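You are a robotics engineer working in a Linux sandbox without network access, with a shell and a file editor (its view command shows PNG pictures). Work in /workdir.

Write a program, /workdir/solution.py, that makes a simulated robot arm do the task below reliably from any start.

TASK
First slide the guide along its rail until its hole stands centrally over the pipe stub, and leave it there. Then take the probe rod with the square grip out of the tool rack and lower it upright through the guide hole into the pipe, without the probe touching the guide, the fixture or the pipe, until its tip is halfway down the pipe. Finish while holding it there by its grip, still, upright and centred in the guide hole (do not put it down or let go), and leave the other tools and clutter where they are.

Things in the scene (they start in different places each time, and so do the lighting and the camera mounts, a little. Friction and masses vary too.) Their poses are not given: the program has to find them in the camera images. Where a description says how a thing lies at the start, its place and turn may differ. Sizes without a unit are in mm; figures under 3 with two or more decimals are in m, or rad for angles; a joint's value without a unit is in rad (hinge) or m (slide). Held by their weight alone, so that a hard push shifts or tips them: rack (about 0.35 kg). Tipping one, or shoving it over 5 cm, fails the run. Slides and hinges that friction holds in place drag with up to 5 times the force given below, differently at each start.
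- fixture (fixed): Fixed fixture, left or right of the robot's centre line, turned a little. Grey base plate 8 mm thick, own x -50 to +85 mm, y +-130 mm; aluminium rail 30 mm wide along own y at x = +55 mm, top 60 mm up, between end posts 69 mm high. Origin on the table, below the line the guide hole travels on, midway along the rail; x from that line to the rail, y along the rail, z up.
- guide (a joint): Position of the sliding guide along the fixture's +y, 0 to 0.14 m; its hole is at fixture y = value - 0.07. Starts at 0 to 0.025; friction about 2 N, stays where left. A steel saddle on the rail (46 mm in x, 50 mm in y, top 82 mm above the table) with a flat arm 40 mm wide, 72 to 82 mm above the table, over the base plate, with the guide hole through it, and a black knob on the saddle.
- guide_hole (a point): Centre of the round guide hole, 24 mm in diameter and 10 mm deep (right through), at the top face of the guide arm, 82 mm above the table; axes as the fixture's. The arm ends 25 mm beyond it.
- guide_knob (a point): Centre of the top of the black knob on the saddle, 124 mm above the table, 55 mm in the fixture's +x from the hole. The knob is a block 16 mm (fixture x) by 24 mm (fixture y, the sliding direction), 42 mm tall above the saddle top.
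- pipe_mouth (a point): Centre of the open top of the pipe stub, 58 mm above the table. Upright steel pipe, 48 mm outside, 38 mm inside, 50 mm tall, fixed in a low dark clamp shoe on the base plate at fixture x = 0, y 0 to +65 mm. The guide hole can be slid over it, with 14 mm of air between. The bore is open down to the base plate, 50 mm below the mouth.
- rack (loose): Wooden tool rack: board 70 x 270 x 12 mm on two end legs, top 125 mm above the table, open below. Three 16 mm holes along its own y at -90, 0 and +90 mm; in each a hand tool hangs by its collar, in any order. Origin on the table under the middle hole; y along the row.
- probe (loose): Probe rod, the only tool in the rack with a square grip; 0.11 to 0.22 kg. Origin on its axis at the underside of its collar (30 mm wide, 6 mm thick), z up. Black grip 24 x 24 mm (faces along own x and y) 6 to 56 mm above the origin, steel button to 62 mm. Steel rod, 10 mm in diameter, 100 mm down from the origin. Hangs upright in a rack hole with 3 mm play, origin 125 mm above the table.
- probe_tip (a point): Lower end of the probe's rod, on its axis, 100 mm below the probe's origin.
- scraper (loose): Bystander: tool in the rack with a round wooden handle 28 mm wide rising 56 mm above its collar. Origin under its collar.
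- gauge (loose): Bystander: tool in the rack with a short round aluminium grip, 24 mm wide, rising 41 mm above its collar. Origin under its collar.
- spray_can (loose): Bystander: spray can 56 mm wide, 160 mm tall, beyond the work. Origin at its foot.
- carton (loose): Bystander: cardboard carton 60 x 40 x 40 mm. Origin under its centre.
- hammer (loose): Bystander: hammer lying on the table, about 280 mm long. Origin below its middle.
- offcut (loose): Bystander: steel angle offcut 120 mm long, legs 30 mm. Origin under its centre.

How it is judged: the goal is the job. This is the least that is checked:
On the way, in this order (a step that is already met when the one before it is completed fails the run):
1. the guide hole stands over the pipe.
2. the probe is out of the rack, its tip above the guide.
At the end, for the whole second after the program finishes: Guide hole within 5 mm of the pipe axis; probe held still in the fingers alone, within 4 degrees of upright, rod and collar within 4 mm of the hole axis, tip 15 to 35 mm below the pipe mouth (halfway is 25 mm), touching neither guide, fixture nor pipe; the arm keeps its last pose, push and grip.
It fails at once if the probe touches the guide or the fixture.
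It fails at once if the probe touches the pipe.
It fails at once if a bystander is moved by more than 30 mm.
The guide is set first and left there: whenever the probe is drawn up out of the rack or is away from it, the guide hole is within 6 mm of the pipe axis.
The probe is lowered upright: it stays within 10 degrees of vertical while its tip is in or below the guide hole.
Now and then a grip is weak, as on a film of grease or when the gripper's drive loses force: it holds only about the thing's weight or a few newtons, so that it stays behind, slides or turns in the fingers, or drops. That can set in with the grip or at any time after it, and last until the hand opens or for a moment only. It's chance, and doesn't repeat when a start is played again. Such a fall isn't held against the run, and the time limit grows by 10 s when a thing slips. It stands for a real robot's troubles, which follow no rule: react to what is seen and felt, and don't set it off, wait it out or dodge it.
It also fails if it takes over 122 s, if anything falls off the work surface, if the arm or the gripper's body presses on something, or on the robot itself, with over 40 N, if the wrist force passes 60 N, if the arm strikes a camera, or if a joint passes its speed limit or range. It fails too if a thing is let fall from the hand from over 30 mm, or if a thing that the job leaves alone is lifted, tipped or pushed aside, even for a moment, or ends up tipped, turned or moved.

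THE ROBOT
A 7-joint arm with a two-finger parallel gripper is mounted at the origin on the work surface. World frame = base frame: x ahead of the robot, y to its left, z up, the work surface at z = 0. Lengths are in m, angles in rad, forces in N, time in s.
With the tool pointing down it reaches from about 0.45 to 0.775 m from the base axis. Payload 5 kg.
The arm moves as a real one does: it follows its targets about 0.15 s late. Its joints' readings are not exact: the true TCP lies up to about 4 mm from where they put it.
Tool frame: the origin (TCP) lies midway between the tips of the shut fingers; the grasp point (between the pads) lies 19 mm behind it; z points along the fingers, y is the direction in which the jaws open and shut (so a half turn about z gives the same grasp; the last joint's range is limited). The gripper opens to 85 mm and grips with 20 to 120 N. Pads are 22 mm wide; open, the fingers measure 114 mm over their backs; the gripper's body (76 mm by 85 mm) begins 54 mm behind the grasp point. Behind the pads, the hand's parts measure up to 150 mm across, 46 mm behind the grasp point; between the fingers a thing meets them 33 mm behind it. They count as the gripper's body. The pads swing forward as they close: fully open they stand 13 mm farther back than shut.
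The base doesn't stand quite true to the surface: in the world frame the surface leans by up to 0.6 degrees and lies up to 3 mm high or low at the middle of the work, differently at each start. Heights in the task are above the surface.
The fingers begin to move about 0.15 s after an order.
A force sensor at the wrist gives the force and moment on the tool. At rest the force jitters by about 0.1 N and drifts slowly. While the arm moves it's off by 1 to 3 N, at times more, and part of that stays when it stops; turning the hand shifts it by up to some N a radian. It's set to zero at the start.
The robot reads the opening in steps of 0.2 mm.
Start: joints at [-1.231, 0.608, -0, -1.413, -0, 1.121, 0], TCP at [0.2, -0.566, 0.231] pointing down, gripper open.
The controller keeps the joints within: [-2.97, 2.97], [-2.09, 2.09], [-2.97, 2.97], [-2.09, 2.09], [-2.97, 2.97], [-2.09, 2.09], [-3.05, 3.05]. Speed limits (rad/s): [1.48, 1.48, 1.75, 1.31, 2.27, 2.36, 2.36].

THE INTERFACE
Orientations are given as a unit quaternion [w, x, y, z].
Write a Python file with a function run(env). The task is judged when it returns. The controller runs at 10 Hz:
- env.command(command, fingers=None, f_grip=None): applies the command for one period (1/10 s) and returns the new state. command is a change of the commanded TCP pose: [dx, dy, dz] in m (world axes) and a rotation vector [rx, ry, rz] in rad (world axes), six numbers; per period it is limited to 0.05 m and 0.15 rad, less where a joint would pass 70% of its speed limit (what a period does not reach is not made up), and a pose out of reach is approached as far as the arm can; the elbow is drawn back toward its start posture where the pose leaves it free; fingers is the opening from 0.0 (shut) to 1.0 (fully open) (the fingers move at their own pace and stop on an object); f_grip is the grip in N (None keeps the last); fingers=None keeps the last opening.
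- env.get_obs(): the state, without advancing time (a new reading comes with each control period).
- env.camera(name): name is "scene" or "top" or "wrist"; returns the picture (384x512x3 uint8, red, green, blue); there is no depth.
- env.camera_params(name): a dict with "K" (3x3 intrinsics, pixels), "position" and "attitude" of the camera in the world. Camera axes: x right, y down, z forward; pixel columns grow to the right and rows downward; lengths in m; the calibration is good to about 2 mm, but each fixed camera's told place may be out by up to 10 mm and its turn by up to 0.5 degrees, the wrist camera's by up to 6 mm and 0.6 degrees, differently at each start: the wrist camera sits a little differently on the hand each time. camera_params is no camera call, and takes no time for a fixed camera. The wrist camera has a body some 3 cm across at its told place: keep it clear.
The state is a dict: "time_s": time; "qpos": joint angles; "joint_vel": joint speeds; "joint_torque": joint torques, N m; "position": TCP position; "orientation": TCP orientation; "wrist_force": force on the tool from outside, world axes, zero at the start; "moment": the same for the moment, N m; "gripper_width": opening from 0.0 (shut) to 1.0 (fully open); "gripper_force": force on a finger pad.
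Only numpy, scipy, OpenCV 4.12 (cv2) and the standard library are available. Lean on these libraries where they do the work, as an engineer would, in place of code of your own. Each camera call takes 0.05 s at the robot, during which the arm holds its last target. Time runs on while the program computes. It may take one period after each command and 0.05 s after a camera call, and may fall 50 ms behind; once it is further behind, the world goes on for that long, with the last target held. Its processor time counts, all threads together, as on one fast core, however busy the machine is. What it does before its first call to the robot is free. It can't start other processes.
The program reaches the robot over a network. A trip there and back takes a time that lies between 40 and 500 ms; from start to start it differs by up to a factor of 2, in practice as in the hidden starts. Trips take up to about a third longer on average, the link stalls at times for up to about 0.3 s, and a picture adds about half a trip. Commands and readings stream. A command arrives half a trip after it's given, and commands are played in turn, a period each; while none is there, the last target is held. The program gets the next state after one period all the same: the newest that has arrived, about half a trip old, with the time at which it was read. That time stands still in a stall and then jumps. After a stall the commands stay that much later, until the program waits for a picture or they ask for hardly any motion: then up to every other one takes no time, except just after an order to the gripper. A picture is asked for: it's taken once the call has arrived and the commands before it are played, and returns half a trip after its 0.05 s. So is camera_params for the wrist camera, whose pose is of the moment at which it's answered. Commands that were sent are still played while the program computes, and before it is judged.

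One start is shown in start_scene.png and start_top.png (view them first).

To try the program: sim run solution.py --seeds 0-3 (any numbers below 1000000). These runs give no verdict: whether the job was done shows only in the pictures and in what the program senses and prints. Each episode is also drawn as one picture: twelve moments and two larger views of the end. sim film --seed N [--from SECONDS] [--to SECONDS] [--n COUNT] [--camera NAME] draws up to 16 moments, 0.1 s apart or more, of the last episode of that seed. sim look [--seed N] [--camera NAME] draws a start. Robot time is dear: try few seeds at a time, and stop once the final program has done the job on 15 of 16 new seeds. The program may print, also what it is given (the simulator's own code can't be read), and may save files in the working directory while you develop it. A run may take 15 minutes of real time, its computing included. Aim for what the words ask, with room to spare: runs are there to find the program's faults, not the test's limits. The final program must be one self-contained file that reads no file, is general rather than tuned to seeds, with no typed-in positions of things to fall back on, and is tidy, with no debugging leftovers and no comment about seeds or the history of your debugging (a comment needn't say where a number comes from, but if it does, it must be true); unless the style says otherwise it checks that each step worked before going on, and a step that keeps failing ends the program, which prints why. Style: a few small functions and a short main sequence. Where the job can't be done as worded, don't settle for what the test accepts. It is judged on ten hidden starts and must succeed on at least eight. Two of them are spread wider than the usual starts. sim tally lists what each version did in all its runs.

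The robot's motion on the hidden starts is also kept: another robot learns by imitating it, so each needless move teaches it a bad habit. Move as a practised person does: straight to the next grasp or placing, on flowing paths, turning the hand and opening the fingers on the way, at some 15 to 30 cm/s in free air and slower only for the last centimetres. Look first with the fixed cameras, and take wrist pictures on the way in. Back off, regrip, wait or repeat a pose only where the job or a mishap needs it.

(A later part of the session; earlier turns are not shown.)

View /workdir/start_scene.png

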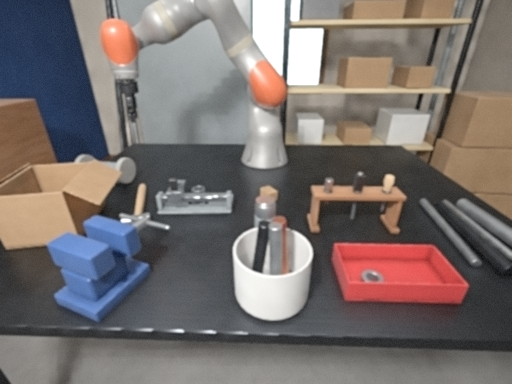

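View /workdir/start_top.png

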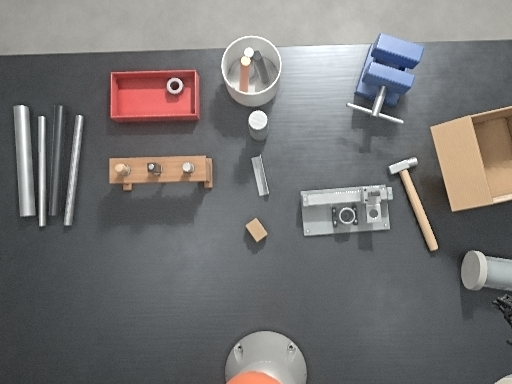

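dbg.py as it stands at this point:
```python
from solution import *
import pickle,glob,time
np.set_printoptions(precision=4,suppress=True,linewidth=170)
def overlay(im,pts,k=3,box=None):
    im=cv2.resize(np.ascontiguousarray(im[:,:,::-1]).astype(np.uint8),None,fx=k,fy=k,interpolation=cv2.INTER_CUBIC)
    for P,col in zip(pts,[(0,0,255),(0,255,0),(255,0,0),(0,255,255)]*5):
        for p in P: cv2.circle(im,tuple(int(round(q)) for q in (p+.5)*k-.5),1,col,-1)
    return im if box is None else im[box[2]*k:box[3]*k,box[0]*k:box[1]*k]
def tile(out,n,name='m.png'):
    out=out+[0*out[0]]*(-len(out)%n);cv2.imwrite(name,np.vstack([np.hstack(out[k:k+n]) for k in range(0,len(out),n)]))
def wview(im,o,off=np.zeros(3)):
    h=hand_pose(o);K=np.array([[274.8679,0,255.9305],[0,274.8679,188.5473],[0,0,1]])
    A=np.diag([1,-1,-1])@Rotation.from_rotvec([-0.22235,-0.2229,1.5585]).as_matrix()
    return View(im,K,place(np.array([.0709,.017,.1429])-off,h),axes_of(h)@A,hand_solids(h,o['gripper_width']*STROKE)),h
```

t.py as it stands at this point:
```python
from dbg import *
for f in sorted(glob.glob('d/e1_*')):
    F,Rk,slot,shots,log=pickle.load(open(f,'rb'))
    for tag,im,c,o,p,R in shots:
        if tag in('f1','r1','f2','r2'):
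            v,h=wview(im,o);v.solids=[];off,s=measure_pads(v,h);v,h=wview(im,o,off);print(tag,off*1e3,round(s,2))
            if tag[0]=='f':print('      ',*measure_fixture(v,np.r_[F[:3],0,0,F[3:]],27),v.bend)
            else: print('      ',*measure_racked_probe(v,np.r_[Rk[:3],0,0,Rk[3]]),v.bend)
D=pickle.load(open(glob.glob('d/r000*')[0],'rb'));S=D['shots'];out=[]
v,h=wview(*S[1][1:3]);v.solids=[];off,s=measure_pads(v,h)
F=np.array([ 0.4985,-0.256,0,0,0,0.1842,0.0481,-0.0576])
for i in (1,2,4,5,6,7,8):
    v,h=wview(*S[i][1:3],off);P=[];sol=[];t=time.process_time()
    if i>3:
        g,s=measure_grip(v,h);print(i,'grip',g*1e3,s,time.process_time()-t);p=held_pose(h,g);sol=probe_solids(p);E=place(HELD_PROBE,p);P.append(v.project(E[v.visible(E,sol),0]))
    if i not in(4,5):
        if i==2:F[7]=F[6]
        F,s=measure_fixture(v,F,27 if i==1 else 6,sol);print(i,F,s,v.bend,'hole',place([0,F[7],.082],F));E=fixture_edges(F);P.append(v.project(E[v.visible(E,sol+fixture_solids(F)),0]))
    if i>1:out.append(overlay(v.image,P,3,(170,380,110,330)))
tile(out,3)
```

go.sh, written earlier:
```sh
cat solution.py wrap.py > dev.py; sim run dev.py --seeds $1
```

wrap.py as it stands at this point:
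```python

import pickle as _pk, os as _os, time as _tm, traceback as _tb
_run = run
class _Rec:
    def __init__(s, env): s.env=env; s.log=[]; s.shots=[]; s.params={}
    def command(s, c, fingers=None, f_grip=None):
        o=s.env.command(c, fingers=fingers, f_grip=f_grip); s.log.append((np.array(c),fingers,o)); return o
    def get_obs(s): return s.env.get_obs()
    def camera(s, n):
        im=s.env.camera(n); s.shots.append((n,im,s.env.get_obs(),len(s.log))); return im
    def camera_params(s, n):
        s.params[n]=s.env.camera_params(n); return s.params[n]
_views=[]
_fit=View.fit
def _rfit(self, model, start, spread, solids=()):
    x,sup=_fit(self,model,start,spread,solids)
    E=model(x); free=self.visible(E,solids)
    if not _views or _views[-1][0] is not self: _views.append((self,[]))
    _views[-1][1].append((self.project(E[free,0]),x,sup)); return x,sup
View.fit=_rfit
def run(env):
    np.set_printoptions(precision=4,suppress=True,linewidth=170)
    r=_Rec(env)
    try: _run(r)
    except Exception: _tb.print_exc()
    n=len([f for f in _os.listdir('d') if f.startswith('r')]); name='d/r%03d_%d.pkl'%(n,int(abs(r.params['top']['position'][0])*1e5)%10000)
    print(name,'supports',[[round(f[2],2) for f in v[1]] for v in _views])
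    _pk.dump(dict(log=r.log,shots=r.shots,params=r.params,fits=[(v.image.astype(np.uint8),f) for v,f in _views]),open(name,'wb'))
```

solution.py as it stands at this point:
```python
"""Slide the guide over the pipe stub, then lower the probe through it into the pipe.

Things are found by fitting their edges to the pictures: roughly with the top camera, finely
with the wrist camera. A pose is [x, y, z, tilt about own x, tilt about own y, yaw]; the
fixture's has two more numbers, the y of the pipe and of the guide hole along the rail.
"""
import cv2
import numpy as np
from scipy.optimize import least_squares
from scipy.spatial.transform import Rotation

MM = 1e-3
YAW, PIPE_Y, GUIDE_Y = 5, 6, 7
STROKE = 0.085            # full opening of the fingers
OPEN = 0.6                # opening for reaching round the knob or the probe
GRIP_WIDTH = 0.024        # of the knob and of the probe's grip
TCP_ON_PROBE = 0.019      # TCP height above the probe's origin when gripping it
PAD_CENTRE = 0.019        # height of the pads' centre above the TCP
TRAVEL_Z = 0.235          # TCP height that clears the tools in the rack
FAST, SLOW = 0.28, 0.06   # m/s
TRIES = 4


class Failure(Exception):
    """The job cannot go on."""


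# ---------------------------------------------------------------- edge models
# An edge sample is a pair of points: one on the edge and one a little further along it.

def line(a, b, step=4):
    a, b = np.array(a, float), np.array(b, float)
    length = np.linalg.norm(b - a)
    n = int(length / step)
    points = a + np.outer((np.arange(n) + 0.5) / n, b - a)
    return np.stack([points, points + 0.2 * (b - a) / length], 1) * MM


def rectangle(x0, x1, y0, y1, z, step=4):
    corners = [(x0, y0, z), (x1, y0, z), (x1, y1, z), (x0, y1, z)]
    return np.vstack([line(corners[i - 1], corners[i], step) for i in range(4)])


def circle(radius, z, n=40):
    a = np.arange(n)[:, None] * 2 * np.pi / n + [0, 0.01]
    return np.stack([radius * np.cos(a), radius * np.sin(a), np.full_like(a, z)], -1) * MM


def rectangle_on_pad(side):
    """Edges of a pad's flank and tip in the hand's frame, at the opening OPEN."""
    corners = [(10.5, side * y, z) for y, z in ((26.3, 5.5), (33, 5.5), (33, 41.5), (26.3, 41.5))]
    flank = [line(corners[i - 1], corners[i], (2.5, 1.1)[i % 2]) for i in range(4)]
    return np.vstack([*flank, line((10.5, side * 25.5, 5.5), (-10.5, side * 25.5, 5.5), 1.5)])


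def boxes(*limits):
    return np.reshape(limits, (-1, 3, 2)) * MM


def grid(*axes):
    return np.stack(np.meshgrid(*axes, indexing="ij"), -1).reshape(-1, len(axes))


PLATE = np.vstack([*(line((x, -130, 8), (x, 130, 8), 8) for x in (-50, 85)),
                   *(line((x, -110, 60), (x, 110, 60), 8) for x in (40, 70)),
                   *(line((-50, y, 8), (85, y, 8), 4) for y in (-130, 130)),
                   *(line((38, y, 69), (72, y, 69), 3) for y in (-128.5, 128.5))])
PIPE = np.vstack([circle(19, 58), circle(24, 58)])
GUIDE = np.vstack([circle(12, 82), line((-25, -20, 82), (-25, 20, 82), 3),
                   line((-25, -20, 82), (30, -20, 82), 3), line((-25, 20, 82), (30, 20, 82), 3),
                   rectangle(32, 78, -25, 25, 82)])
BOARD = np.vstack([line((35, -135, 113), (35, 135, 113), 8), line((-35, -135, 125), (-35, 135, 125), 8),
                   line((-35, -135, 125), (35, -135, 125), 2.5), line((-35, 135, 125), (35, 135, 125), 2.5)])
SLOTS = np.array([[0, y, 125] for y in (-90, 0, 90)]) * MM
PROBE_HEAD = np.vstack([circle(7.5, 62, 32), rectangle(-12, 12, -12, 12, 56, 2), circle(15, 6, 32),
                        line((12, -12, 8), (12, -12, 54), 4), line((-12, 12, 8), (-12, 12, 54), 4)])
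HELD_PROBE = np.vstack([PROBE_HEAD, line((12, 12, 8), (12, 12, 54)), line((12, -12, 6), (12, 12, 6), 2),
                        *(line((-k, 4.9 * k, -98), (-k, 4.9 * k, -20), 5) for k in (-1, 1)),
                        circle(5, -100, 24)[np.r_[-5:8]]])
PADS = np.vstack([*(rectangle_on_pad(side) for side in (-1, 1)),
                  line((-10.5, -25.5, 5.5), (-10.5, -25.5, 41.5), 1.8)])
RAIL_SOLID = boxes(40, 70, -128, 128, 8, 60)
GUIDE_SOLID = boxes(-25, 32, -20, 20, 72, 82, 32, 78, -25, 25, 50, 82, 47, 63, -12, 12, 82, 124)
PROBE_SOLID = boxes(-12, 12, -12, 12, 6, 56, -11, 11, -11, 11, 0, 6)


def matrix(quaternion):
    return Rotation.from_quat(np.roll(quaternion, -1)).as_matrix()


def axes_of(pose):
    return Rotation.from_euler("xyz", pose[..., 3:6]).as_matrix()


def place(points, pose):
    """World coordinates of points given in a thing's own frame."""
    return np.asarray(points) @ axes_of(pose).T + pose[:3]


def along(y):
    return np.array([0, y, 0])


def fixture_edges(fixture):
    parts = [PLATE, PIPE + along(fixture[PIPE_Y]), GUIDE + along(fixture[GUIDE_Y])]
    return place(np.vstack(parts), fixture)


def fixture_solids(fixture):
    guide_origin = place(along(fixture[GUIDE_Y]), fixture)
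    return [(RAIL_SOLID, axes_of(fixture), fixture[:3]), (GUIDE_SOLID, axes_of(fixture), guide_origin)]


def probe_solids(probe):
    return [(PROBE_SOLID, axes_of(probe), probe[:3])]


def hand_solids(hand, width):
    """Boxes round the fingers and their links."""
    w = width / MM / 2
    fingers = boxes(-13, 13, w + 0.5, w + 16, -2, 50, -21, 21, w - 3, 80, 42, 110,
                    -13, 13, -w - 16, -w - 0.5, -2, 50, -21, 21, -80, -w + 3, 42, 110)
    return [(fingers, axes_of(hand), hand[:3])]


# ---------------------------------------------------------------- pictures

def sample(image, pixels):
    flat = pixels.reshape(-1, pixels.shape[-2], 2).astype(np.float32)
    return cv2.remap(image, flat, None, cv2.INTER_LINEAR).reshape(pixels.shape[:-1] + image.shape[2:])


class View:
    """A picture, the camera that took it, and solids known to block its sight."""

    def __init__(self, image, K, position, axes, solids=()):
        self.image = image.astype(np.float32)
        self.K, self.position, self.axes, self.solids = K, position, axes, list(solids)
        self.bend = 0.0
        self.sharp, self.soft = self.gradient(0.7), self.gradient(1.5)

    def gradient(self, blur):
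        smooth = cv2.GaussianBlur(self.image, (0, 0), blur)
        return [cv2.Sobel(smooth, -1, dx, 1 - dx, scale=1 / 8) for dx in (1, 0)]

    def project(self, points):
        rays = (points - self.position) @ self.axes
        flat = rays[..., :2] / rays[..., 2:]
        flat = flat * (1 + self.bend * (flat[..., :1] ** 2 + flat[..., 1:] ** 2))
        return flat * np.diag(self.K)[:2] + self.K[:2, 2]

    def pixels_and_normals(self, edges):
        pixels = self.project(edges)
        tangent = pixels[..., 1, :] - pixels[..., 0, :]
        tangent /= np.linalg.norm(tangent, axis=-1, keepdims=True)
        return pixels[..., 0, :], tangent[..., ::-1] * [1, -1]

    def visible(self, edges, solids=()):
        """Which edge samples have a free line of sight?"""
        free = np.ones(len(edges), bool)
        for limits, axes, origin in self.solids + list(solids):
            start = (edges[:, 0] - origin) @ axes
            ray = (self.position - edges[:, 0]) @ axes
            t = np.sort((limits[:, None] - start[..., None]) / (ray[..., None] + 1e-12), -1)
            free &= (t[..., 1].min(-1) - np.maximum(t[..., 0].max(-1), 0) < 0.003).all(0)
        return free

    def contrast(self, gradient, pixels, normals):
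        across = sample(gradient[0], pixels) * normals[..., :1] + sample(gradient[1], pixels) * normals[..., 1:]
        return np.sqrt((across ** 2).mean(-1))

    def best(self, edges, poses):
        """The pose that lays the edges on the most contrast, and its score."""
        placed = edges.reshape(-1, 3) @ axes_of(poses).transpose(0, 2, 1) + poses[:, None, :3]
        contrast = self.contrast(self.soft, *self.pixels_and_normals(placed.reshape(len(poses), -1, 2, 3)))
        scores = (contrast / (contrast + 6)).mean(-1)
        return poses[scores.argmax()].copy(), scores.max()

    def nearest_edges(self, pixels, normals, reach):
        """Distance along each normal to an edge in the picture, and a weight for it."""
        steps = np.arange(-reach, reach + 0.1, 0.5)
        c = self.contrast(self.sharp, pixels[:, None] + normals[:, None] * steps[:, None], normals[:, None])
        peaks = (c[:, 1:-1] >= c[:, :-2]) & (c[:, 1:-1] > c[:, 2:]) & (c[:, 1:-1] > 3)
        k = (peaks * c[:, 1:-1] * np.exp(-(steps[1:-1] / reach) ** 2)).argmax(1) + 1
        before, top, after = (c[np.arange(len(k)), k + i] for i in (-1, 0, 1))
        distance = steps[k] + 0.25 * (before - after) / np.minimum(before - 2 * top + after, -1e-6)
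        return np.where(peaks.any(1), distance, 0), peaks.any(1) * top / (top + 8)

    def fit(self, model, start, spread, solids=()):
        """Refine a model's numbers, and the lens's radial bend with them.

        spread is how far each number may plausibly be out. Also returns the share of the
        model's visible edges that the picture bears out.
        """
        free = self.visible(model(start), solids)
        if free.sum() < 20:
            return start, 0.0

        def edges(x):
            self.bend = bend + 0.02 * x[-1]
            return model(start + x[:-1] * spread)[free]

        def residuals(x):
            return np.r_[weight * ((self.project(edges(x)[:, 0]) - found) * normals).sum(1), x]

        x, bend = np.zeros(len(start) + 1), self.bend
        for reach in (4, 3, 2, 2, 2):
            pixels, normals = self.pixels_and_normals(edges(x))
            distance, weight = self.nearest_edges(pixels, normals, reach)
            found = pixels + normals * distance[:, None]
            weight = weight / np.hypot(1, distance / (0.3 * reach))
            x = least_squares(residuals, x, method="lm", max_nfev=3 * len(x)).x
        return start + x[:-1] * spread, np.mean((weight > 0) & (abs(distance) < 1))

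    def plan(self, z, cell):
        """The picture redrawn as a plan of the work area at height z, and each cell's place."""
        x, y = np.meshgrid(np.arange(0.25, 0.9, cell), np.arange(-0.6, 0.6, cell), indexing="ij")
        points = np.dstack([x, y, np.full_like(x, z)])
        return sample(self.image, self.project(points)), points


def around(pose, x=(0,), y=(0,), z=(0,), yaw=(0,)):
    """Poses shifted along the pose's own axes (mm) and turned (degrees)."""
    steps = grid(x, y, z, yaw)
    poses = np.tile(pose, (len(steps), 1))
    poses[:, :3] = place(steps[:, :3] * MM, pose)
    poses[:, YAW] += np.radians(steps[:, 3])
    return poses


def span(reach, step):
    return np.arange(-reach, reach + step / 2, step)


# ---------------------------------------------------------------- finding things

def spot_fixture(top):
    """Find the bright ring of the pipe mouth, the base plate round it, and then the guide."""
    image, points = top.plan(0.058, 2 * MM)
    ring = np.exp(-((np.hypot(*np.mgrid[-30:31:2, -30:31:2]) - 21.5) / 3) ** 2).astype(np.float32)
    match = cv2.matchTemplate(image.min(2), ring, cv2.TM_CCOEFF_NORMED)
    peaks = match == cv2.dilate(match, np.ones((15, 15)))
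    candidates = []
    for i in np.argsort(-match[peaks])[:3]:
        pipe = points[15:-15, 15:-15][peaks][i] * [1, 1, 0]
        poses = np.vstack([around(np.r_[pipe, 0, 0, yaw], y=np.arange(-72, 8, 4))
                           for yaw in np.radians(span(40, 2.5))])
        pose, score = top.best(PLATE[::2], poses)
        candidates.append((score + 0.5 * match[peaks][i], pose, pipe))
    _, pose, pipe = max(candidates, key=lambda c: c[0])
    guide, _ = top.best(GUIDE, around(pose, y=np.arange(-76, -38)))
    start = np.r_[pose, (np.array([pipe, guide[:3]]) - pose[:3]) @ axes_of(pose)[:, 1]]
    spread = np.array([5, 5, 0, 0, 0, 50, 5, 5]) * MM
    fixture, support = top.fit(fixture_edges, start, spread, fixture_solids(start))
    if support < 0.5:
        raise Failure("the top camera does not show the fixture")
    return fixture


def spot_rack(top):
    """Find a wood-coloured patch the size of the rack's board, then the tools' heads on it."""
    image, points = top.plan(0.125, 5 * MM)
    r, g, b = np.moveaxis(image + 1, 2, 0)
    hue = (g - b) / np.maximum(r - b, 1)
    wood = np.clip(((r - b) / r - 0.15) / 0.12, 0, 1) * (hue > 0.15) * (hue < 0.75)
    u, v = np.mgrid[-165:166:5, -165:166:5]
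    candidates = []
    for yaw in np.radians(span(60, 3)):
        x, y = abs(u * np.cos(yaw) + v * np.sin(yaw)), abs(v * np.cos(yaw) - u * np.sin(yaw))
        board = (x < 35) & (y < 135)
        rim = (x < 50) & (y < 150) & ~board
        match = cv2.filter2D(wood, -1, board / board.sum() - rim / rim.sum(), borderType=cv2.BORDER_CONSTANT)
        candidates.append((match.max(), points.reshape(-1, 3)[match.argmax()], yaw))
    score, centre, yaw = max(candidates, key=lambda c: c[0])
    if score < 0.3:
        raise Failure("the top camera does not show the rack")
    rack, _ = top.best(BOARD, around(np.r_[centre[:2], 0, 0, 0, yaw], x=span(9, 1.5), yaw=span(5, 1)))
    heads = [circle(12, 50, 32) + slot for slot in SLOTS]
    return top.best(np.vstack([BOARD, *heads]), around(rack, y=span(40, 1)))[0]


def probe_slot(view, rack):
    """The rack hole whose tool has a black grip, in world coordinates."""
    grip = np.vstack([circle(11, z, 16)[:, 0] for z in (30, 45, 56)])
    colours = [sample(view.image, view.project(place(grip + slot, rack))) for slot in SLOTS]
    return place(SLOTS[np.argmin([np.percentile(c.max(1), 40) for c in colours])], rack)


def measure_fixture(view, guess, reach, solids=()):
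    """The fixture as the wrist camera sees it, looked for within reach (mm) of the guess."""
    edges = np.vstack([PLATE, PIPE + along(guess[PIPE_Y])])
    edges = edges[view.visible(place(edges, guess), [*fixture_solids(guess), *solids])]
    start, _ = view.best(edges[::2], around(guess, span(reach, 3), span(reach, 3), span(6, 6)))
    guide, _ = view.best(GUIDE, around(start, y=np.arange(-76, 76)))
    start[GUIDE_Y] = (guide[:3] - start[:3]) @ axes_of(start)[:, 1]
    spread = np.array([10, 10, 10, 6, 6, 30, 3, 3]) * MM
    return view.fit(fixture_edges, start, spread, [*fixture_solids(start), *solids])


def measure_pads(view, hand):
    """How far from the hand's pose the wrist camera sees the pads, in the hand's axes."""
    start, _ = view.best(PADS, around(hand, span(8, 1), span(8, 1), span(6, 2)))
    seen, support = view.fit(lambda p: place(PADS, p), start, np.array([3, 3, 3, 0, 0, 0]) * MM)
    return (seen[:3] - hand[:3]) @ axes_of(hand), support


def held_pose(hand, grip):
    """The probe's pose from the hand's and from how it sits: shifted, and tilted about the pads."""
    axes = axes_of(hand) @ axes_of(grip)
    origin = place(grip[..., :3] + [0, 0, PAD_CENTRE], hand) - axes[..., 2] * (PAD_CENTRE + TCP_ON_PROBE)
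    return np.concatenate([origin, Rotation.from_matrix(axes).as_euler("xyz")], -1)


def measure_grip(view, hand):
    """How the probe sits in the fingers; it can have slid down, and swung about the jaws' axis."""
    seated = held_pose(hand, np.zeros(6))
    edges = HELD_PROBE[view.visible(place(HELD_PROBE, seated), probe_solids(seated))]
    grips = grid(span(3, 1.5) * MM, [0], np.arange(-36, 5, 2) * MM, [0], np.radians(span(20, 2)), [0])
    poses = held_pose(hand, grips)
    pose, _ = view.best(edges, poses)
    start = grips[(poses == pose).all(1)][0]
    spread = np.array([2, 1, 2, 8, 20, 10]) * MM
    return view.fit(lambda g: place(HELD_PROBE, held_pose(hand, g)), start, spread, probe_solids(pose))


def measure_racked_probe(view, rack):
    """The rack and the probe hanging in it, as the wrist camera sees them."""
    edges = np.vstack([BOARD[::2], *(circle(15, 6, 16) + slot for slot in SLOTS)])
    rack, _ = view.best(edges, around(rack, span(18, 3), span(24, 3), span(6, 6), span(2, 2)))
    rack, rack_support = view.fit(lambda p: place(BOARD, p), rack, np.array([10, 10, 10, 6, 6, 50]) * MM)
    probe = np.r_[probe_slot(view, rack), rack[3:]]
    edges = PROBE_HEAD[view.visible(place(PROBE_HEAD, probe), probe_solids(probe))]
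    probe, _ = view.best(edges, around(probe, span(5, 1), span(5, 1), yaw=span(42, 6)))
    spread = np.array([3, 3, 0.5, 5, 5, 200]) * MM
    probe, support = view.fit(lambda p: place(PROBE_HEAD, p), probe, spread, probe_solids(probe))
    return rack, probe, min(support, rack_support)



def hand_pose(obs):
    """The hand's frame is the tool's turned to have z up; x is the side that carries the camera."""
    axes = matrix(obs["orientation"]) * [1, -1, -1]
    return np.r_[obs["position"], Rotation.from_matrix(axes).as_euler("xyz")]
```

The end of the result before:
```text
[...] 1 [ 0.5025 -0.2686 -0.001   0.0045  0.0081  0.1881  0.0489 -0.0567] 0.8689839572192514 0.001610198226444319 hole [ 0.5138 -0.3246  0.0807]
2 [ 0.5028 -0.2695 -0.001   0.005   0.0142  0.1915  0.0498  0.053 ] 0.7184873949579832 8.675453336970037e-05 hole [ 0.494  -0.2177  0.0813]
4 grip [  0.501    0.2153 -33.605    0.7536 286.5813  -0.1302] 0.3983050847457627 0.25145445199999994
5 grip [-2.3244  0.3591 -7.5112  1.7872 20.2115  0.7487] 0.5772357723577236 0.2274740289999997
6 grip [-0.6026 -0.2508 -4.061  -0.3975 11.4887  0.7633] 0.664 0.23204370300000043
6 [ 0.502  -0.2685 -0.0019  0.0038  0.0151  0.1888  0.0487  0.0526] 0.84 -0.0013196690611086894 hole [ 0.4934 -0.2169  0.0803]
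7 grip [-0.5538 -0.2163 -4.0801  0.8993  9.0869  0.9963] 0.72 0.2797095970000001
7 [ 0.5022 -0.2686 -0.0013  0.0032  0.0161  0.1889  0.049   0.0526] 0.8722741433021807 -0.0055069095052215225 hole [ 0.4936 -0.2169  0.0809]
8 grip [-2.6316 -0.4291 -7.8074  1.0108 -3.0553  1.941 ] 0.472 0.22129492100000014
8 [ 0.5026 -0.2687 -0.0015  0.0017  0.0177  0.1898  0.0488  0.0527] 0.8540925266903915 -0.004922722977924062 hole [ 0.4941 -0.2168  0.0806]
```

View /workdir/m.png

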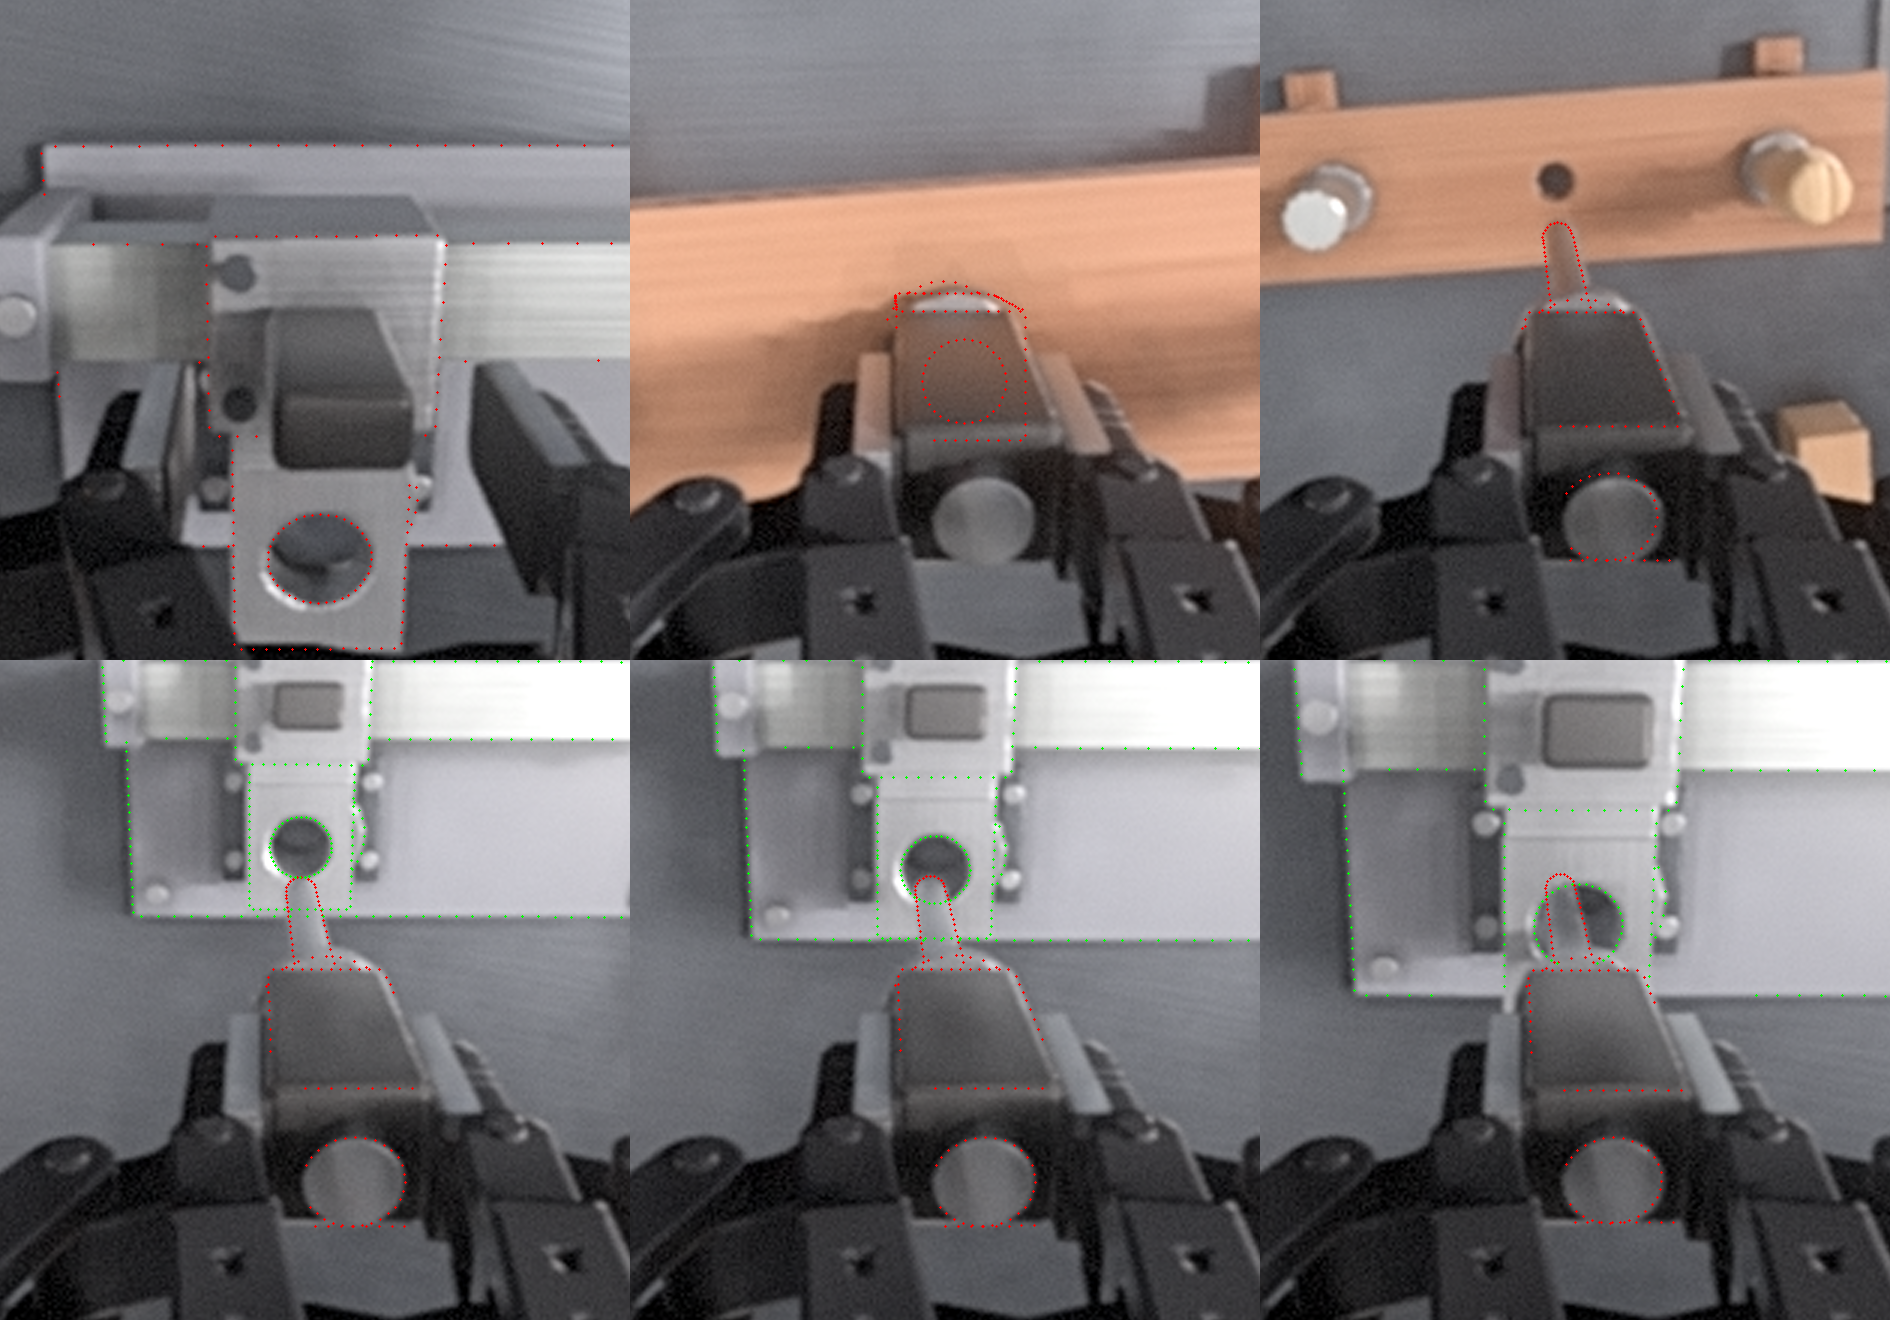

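```bash
cd /workdir; cat > t.py <<'E'
from dbg import *
D=pickle.load(open(glob.glob('d/r000*')[0],'rb'));S=D['shots'];out=[]
v,h=wview(*S[1][1:3]);v.solids=[];off,s=measure_pads(v,h);print(off)
for i in (4,5,7):
    v,h=wview(*S[i][1:3],off);v.solids=[];v.image=255*(v.image/255)**.7
    p=held_pose(h,np.array([.0025,0,0,0,0.01,0]));E=place(HELD_PROBE,p)
    out.append(overlay(v.image,[v.project(E[v.visible(E,probe_solids(p)),0])],9,(250,322,172,310)))
tile(out,3)
E
python3 t.py
```

View /workdir/m.png

```text
[-0.0025  0.0034  0.    ]
```

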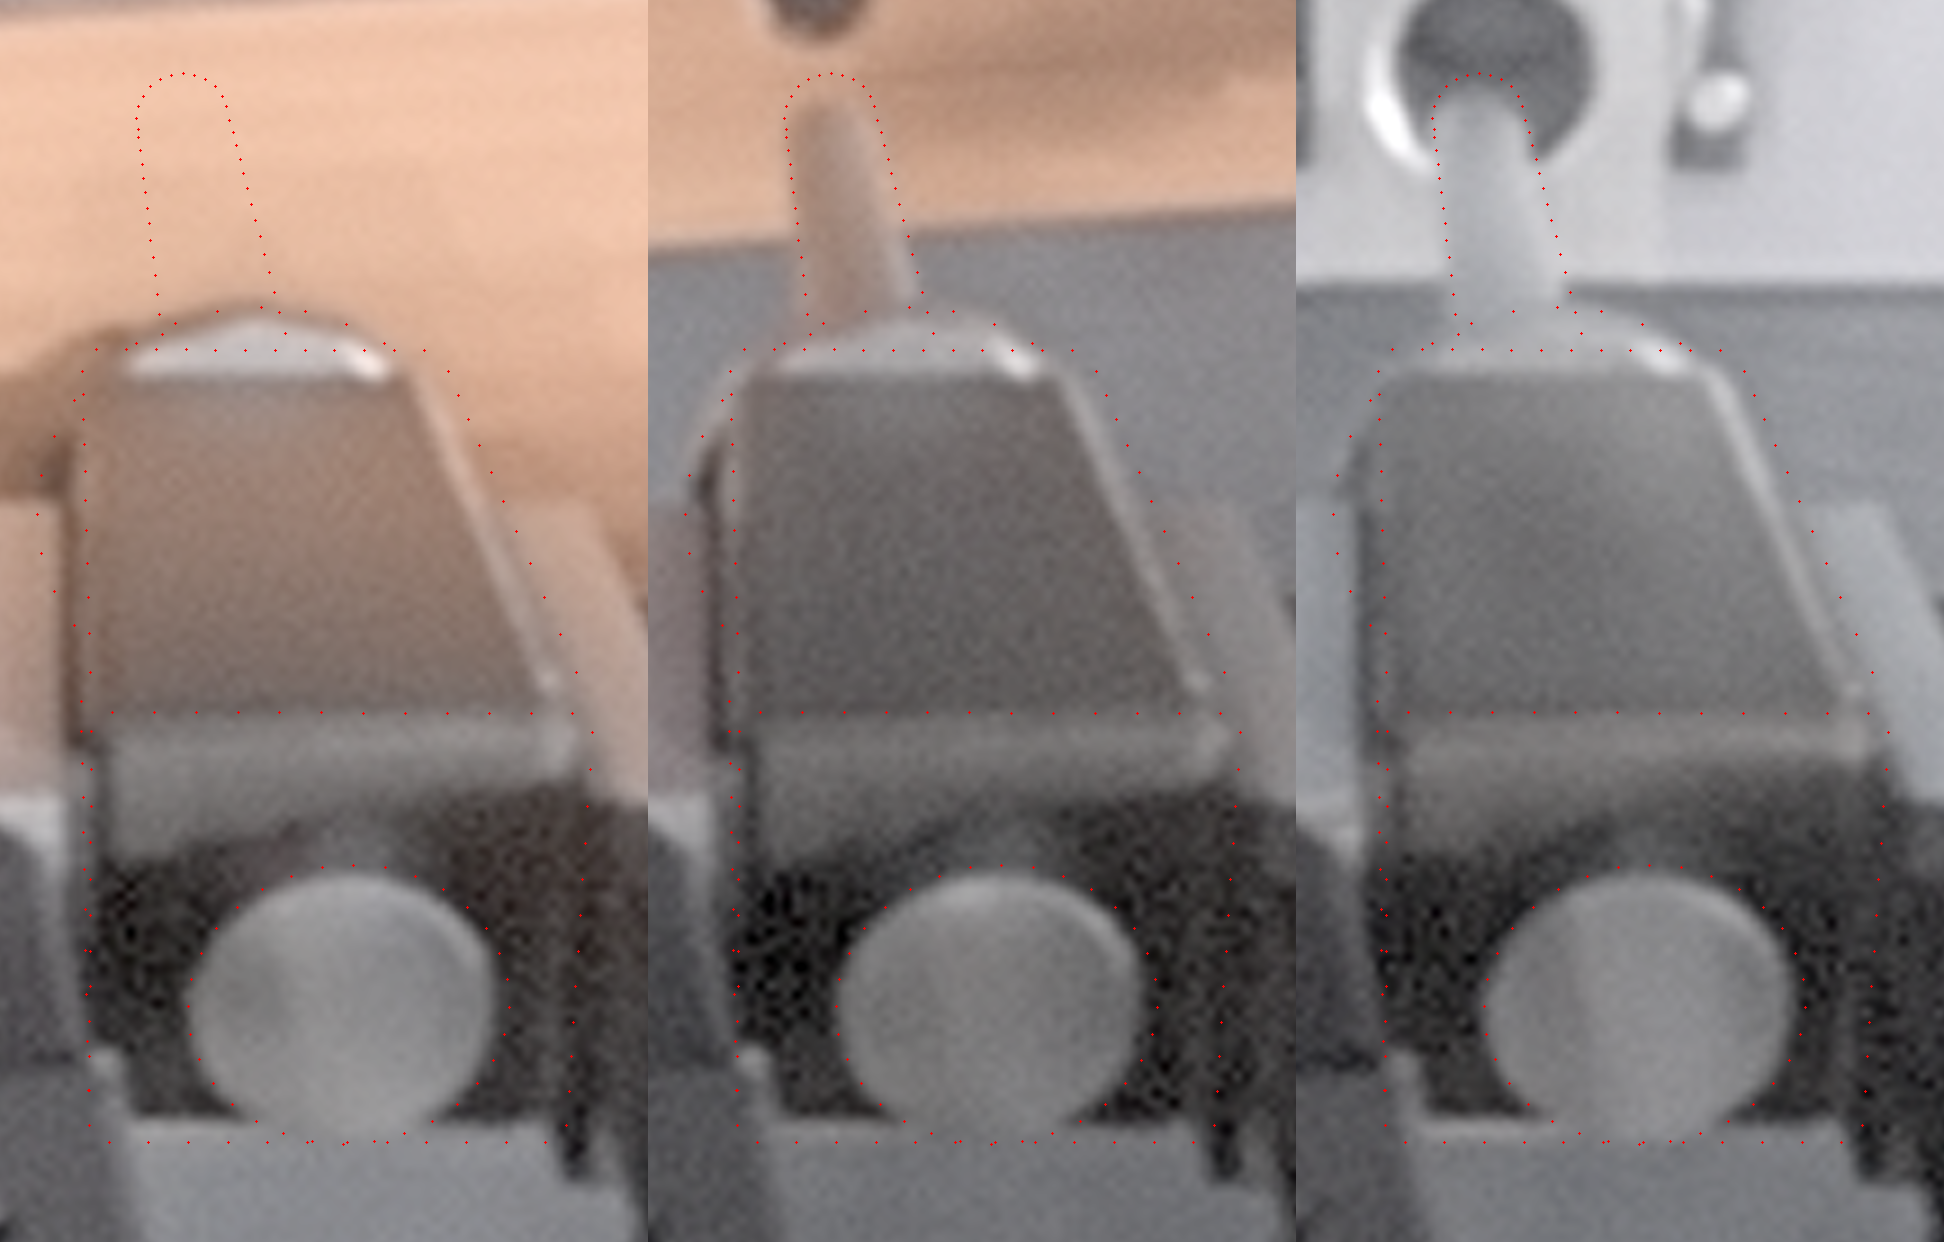

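```bash
cd /workdir; python3 - <<'E'
s=open('solution.py').read()
a=s.index('PROBE_HEAD =');b=s.index('PADS =')
s=s[:a]+'''EDGE = 11.3               # the grip's edges are rounded, so they show just inside its faces
PROBE_HEAD = np.vstack([circle(7.2, 62, 32), rectangle(-EDGE, EDGE, -EDGE, EDGE, 56, 2), circle(14.7, 5.5, 32),
                        line((EDGE, -EDGE, 8), (EDGE, -EDGE, 54)), line((-EDGE, EDGE, 8), (-EDGE, EDGE, 54))])
HELD_PROBE = np.vstack([PROBE_HEAD, line((EDGE, -10, 6.5), (EDGE, 10, 6.5), 2), circle(4.6, -100, 24)[np.r_[-5:8]],
                        *(line((-k, 4.8 * k, -96), (-k, 4.8 * k, -40), 4) for k in (-1, 1))])
'''+s[b:]
s=s.replace("boxes(-12, 12, -12, 12, 6, 56, -11, 11, -11, 11, 0, 6)","boxes(-EDGE, EDGE, -EDGE, EDGE, 6, 56, -11, 11, -11, 11, 0, 5)")
s=s.replace("-21, 21, w - 3, 80, 42, 110","-19, 19, w + 1, 80, 42, 110").replace("-21, 21, -80, -w + 3, 42, 110","-19, 19, -80, -w - 1, 42, 110")
s=s.replace('''    grips = grid(span(3, 1.5) * MM, [0], np.arange(-36, 5, 2) * MM, [0], np.radians(span(20, 2)), [0])''','''    grips = grid([0], [0], np.arange(-36, 5) * MM, [0], np.radians(span(20, 1)), [0])''')
s=s.replace("np.array([2, 1, 2, 8, 20, 10]) * MM","np.array([0.3, 1, 2, 8, 20, 10]) * MM")
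s=s.replace('''def measure_pads(view, hand):
    """How far from the hand's pose the wrist camera sees the pads, in the hand's axes."""
''','''def measure_pads(view, hand):
    """How far from their true place the wrist camera sees the pads, in the hand's axes."""
''')
s=s[:s.index('def hand_pose')].rstrip()+'''


# ---------------------------------------------------------------- the arm

def hand_pose(obs):
    """The hand's frame is the tool's turned to have z up; x is the side that carries the camera."""
    axes = matrix(obs["orientation"]) * [1, -1, -1]
    return np.r_[obs["position"], Rotation.from_matrix(axes).as_euler("xyz")]


class Arm:
    """Moves the hand, works the fingers and takes wrist pictures."""

    def __init__(self, env):
        self.env = env
        camera = env.camera_params("wrist")
        self.obs = env.get_obs()
        self.pose = hand_pose(self.obs)
        self.K = camera["K"]
        self.camera_place = (camera["position"] - self.pose[:3]) @ axes_of(self.pose)
        self.camera_axes = axes_of(self.pose).T @ matrix(camera["attitude"])

    def width(self):
        return self.obs["gripper_width"] * STROKE

    def holding(self):
        return abs(self.width() - GRIP_WIDTH) < 3 * MM

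    def step(self, change, **fingers):
        turn = Rotation.from_matrix(axes_of(self.pose + change) @ axes_of(self.pose).T).as_rotvec()
        self.obs = self.env.command(np.r_[change[:3], turn], **fingers)
        self.pose = self.pose + change
        if np.linalg.norm(self.obs["wrist_force"]) > 45:
            raise Failure("the hand ran into something")

    def hold(self, periods, **fingers):
        for _ in range(periods):
            self.step(np.zeros(6), **fingers)

    def move(self, legs, angles=None, carrying=False, **fingers):
        """Flow through (point, speed) legs, rounding the corners and turning on the longest leg.

        When carrying, stops early and returns False if the thing leaves the fingers.
        """
        path = np.array([self.pose, *(np.r_[point, self.pose[3:]] for point, _ in legs)])
        lengths = np.linalg.norm(np.diff(path, axis=0), axis=1)
        times = lengths / [speed for _, speed in legs] + 1e-6
        if angles is not None:
            longest = lengths.argmax()
            path[longest + 1:, 3:] = angles
            times[longest] = max(times[longest], np.linalg.norm(angles - self.pose[3:]) / 0.9)
        clock = np.r_[0, np.cumsum(times)]
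        ticks = np.linspace(0, clock[-1], int(np.ceil(clock[-1] * 10)) + 1)
        steps = list(np.diff([np.interp(ticks, clock, c) for c in path.T]).T)
        recent, kept = np.zeros((len(EASING), 6)), True
        while steps or recent[:-1].any():
            recent = np.vstack([steps.pop(0) if steps else np.zeros(6), recent[:-1]])
            self.step(EASING @ recent, **fingers)
            if carrying and not self.holding():
                steps, kept = [], False
        return kept

    def grip(self, force):
        """Close the fingers; did they stop on something as wide as expected?"""
        for _ in range(25):
            before, width = self.obs["time_s"], self.width()
            self.hold(1, fingers=0.0, f_grip=force)
            still = self.obs["time_s"] > before and abs(self.width() - width) < 0.5 * MM
            if still and self.width() < OPEN * STROKE - 5 * MM:
                break
        return self.holding()

    def release(self):
        self.hold(2, fingers=OPEN)

    def look(self):
        """A wrist picture, taken once the hand has settled."""
        self.hold(2)
        image = self.env.camera("wrist")
        self.obs = self.env.get_obs()
        self.pose = hand_pose(self.obs)
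        return View(image, self.K, place(self.camera_place, self.pose), axes_of(self.pose) @ self.camera_axes,
                    hand_solids(self.pose, self.width()))

    def calibrate(self, view):
        """Correct the camera's place on the hand, and the view's, by where it shows the pads."""
        offset, support = measure_pads(view, self.pose)
        print("pads", offset * 1e3, support) #DBG
        if support < 0.45:
            raise Failure("the wrist camera does not show the finger pads")
        self.camera_place -= offset
        view.position = place(self.camera_place, self.pose)


# ---------------------------------------------------------------- the job

def at_height(point, z):
    return np.r_[point[:2], z]


def above(point, dz):
    return point[:3] + [0, 0, dz]


def heading(pose):
    return np.array([0, 0, pose[YAW]])


def survey(env):
    """Rough poses of the fixture and the rack, and the probe's hole in the rack, from above."""
    camera = env.camera_params("top")
    top = View(env.camera("top"), camera["K"], camera["position"], matrix(camera["attitude"]))
    rack = spot_rack(top)
    return spot_fixture(top), rack, probe_slot(top, rack)


def locate_fixture(arm, rough):
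    """Bring the hand over the knob and measure the fixture from there."""
    lookout = place([0.04, rough[GUIDE_Y], 0.205], rough)
    on_the_way = at_height(0.8 * lookout + 0.2 * arm.pose[:3], TRAVEL_Z)
    arm.move([(on_the_way, FAST), (lookout, FAST)], heading(rough), fingers=OPEN)
    view = arm.look()
    arm.calibrate(view)
    fixture, support = measure_fixture(view, rough, 27)
    print("fixture", fixture, support, view.bend) #DBG
    if support < 0.5:
        raise Failure("the wrist camera does not show the fixture")
    return fixture


def set_guide(arm, fixture):
    """Slide the guide by its knob until its hole is seen to stand over the pipe."""
    for _ in range(TRIES):
        knob, goal = (place([0.055, fixture[i], 0.103], fixture) for i in (GUIDE_Y, PIPE_Y))
        over_knob = [(above(knob, 0.05), 0.18)] if arm.pose[2] > knob[2] + 0.05 else []
        arm.move([*over_knob, (knob, 0.1)], heading(fixture))
        if arm.grip(25):
            arm.move([(goal, 0.12)], carrying=True)
        arm.hold(1)
        arm.release()
        guess = fixture.copy()
        guess[GUIDE_Y] = (arm.pose[:3] - fixture[:3]) @ axes_of(fixture)[:, 1]
        seen, support = measure_fixture(arm.look(), guess, 3)
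        print("guide", (seen[GUIDE_Y] - fixture[PIPE_Y]) * 1e3, seen, support, "knob-hand", 1e3 * (place([0.055, seen[GUIDE_Y], 0.103], seen) - arm.pose[:3]) @ axes_of(arm.pose)) #DBG
        if support < 0.4:
            raise Failure("the wrist camera does not show where the guide stands")
        fixture = np.r_[fixture[:GUIDE_Y], seen[GUIDE_Y]]
        if abs(fixture[GUIDE_Y] - fixture[PIPE_Y]) < 2 * MM:
            return fixture
    raise Failure("the guide does not stay over the pipe")


def take_probe(arm, rack, slot):
    """Grip the probe in the rack; returns the rack's pose and the probe's."""
    rise = at_height(arm.pose, max(arm.pose[2], TRAVEL_Z))
    arm.move([(rise, FAST), (at_height(slot, TRAVEL_Z), FAST)], heading(rack), fingers=OPEN)
    rack, probe, support = measure_racked_probe(arm.look(), rack)
    print("probe", rack, probe, support) #DBG
    if support < 0.45:
        raise Failure("the probe is not to be seen in the rack")
    grasp = place([0, 0, TCP_ON_PROBE], probe)
    arm.move([(above(grasp, 0.045), 0.18), (grasp, 0.1)], heading(probe))
    return rack, probe, arm.grip(60)


def insert_probe(arm, fixture):
    hole = place([0, fixture[GUIDE_Y], 0.082], fixture)
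    hover = above(hole, 0.045 + 0.1 + TCP_ON_PROBE)
    z = hole[2] + CARRY_Z
    if not arm.move([(at_height(arm.pose, z), 0.22), (at_height(hole, z), FAST), (hover, 0.18)], heading(fixture), carrying=True):
        print("LOST", arm.obs["time_s"]); arm.look()
        return False
    for i in range(2):
        view = arm.look()
        grip, s1 = measure_grip(view, arm.pose)
        probe = held_pose(arm.pose, grip)
        fixture, s2 = measure_fixture(view, fixture, 3, probe_solids(probe))
        hole = place([0, fixture[GUIDE_Y], 0.082], fixture)
        error = above(hole, 0) - place([0, 0, -0.051], probe)
        print("grip", grip * 1e3, s1, "fix", fixture, s2, "err", error * 1e3) #DBG
        goal = arm.pose[:3] + error
        if i == 0:
            arm.move([(above(goal, 0.065), 0.12), (goal, SLOW)], carrying=True)
    return True


def run(env):
    try:
        arm = Arm(env)
        rough, rack, slot = survey(env)
        fixture = set_guide(arm, locate_fixture(arm, rough))
        shift = fixture[:3] - rough[:3]
        rack[:3] += shift
        slot += shift
        for _ in range(TRIES):
            rack, probe, held = take_probe(arm, rack, slot)
            slot = probe[:3]
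            if held and insert_probe(arm, fixture):
                return
    except Failure as why:
        print("Stopped:", why)
'''
s=s.replace("FAST, SLOW =","CARRY_Z = 0.25            # TCP height over the guide at which the held probe clears them\nEASING = np.array([1, 3, 4, 3, 1]) / 12\nFAST, SLOW =")
s=s.replace('''        free = self.visible(model(start), solids)
        if free''','''        free = self.visible(model(start), solids)
        if free''')
s=s.replace("boxes(-13, 13, w + 0.5, w + 16, -2, 50","boxes(-13, 13, w + 0.5, w + 16, -2, 50")
s=s.replace('''    offset, support = measure_pads(view, self.pose)
''','''    offset, support = measure_pads(View(view.image, view.K, view.position, view.axes), self.pose)
''')
open('solution.py','w').write(s)
E
cat > t.py <<'E'
from dbg import *
D=pickle.load(open(glob.glob('d/r000*')[0],'rb'));S=D['shots'];out=[]
v,h=wview(*S[1][1:3]);v.solids=[];off,s=measure_pads(v,h)
for i in (5,6,7,8):
    v,h=wview(*S[i][1:3],off+[.0025,0,0]);t=time.process_time();g,s=measure_grip(v,h);print(g*1e3,s,time.process_time()-t)
E
python3 t.py; sed -i 's/round(f\[2\],2)/round(float(f[2]),2)/' wrap.py; sh go.sh 2-5
```

```text
[-0.0745  0.2632  0.4289 -1.8884 27.369  -0.4293] 0.6666666666666666 0.23132474199999997
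[-0.0591  0.2634  0.4579 -1.7284 20.7276  0.4279] 0.6666666666666666 0.23056107199999998
[-0.0551  0.2788  0.3657 -0.9107 18.3052  0.254 ] 0.6666666666666666 0.21725562700000012
[-0.0261  0.2065  0.4994 -4.8585 31.4297  0.3653] 0.5128205128205128 0.20964723099999993
seed 2: ran (24.39 s, 0.88 s of it while the program computed)
  peaks (forces smoothed over 0.04 s; joint_speed as a share of its limit): {'wrist_N': 19.44, 'joint_speed': 0.45}
  printed:
    pads [-5.1767 -1.3004 -1.2399] 0.859375
    fixture [ 0.496   0.3036  0.0019 -0.0001  0.001  -0.1587  0.0359 -0.058 ] 0.9137466307277629 -0.0249513827162346
    guide 0.7667015131016877 [ 0.4968  0.3027  0.0028  0.0018  0.0003 -0.1624  0.0351  0.0366] 0.731404958677686 knob-hand [ 0.9501 -0.4718  0.9222]
    probe [ 0.4356 -0.3184 -0.0023 -0.0006  0.0011 -0.2736] [ 0.4359 -0.3188  0.1228  0.0004  0.0012 -0.1476] 0.8076923076923077
    grip [-0.0853  0.3006 -0.8601 -1.8312 12.2455 -0.8039] 0.7445255474452555 fix [ 0.4956  0.303   0.0019 -0.002   0.0003 -0.1616  0.0354  0.035 ] 0.8193146417445483 err [  0.6216  -2.303  -93.1906]
    grip [ 0.0016  0.3937 -0.6389 -0.1405 23.8663  0.5461] 0.625 fix [ 0.496   0.303   0.0017 -0.0034  0.002  -0.16    0.0355  0.0356] 0.8659420289855072 err [ 1.4614  0.2285 -0.5046]
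    d/r004_2845.pkl supports [[0.95], [0.86], [0.91], [0.73], [0.97, 0.81], [0.74, 0.82], [0.62, 0.87]]
seed 3: ran (17.12 s, 0.48 s of it while the program computed)
  peaks (forces smoothed over 0.04 s; joint_speed as a share of its limit): {'wrist_N': 17.53, 'joint_speed': 0.27}
  printed:
    pads [-0.2596 -0.8413  1.4853] 0.6171875
    fixture [ 0.4907 -0.2975 -0.0022  0.0031 -0.0017  0.0403  0.0247 -0.0588] 0.8992042440318302 -0.020296050734077205
    guide 2.0671800220404544 [ 0.4913 -0.2999 -0.0029  0.0032 -0.005   0.04    0.0235  0.0268] 0.7666666666666667 knob-hand [ 0.0871 -0.3351 -0.5216]
    guide 3.856539663545617 [ 0.4912 -0.2999 -0.0028  0.0032 -0.0047  0.04    0.0237  0.0286] 0.7824267782426778 knob-hand [ 0.1283  1.457  -0.4252]
    guide 3.91857805793518 [ 0.4912 -0.2999 -0.0028  0.0031 -0.0047  0.0399  0.0237  0.0287] 0.7866108786610879 knob-hand [ 0.1177  1.5303 -0.4775]
    guide 3.948364526428383 [ 0.4912 -0.2999 -0.0028  0.003  -0.0051  0.0398  0.0237  0.0287] 0.7824267782426778 knob-hand [ 0.0844  1.5171 -0.4261]
    Stopped: the guide does not stay over the pipe
    d/r002_3071.pkl supports [[0.93], [0.62], [0.9], [0.77], [0.78], [0.79], [0.78]]
seed 4: ran (14.26 s, 0.53 s of it while the program computed)
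  peaks (forces smoothed over 0.04 s; joint_speed as a share of its limit): {'wrist_N': 14.72, 'joint_speed': 0.42}
  printed:
    pads [ 0.5587 -0.7526 -5.8815] 0.78125
    fixture [ 0.5621  0.2935  0.0031 -0.002   0.0074 -0.1562  0.0581 -0.0574] 0.896 -0.024096698486885542
    guide 0.11267219161758407 [ 0.5639  0.2922  0.0028 -0.0034  0.0089 -0.1567  0.0587  0.0583] 0.7644628099173554 knob-hand [ 2.1091 -0.8493 -0.478 ]
    probe [ 0.6443 -0.1243  0.0048  0.0002 -0.0001 -0.0157] [ 0.6414 -0.2097  0.1297 -0.0004 -0.0002  0.0227] 0.23478260869565218
    Stopped: the probe is not to be seen in the rack
    d/r001_2500.pkl supports [[0.92], [0.78], [0.9], [0.76], [0.76, 0.23]]
seed 5: ran (22.76 s, 0.94 s of it while the program computed)
  peaks (forces smoothed over 0.04 s; joint_speed as a share of its limit): {'wrist_N': 13.08, 'joint_speed': 0.37}
  printed:
    pads [ 3.2956 -2.0774 -3.8433] 0.9140625
    fixture [ 0.5763 -0.2476 -0.0029  0.006   0.0001 -0.0831  0.0424 -0.0643] 0.872 -0.010782383526135654
    guide -0.1884656824125766 [ 0.5761 -0.2481 -0.0037  0.0054  0.0017 -0.0839  0.0431  0.0422] 0.6512605042016807 knob-hand [ 0.0457 -0.7022 -0.9621]
    probe [ 0.429   0.3272  0.0046  0.0005  0.0001 -0.2496] [ 0.4516  0.4141  0.1296  0.0017  0.0002 -0.2506] 0.7155963302752294
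    grip [ 0.0667  0.1709 -1.4515 -0.495  10.3991  1.8111] 0.7014925373134329 fix [ 0.5753 -0.248  -0.0023  0.0053  0.     -0.0836  0.0421  0.0428] 0.8286604361370716 err [  0.0656  -0.0996 -92.0373]
    grip [-0.0215  0.2974 -0.9531 -1.3582 32.7451  2.5266] 0.5522388059701493 fix [ 0.5756 -0.2484 -0.0022  0.005   0.0019 -0.0829  0.0422  0.0434] 0.8933823529411765 err [ 2.4816  0.0051 -0.3791]
    d/r003_2799.pkl supports [[0.93], [0.91], [0.87], [0.65], [0.72, 0.79], [0.7, 0.83], [0.55, 0.89]]
seed 2 drawn, picture: /workdir/pics/film_8_2.png
seed 3 drawn, picture: /workdir/pics/film_8_3.png
seed 4 drawn, picture: /workdir/pics/film_8_4.png
seed 5 drawn, picture: /workdir/pics/film_8_5.png
4 run
```

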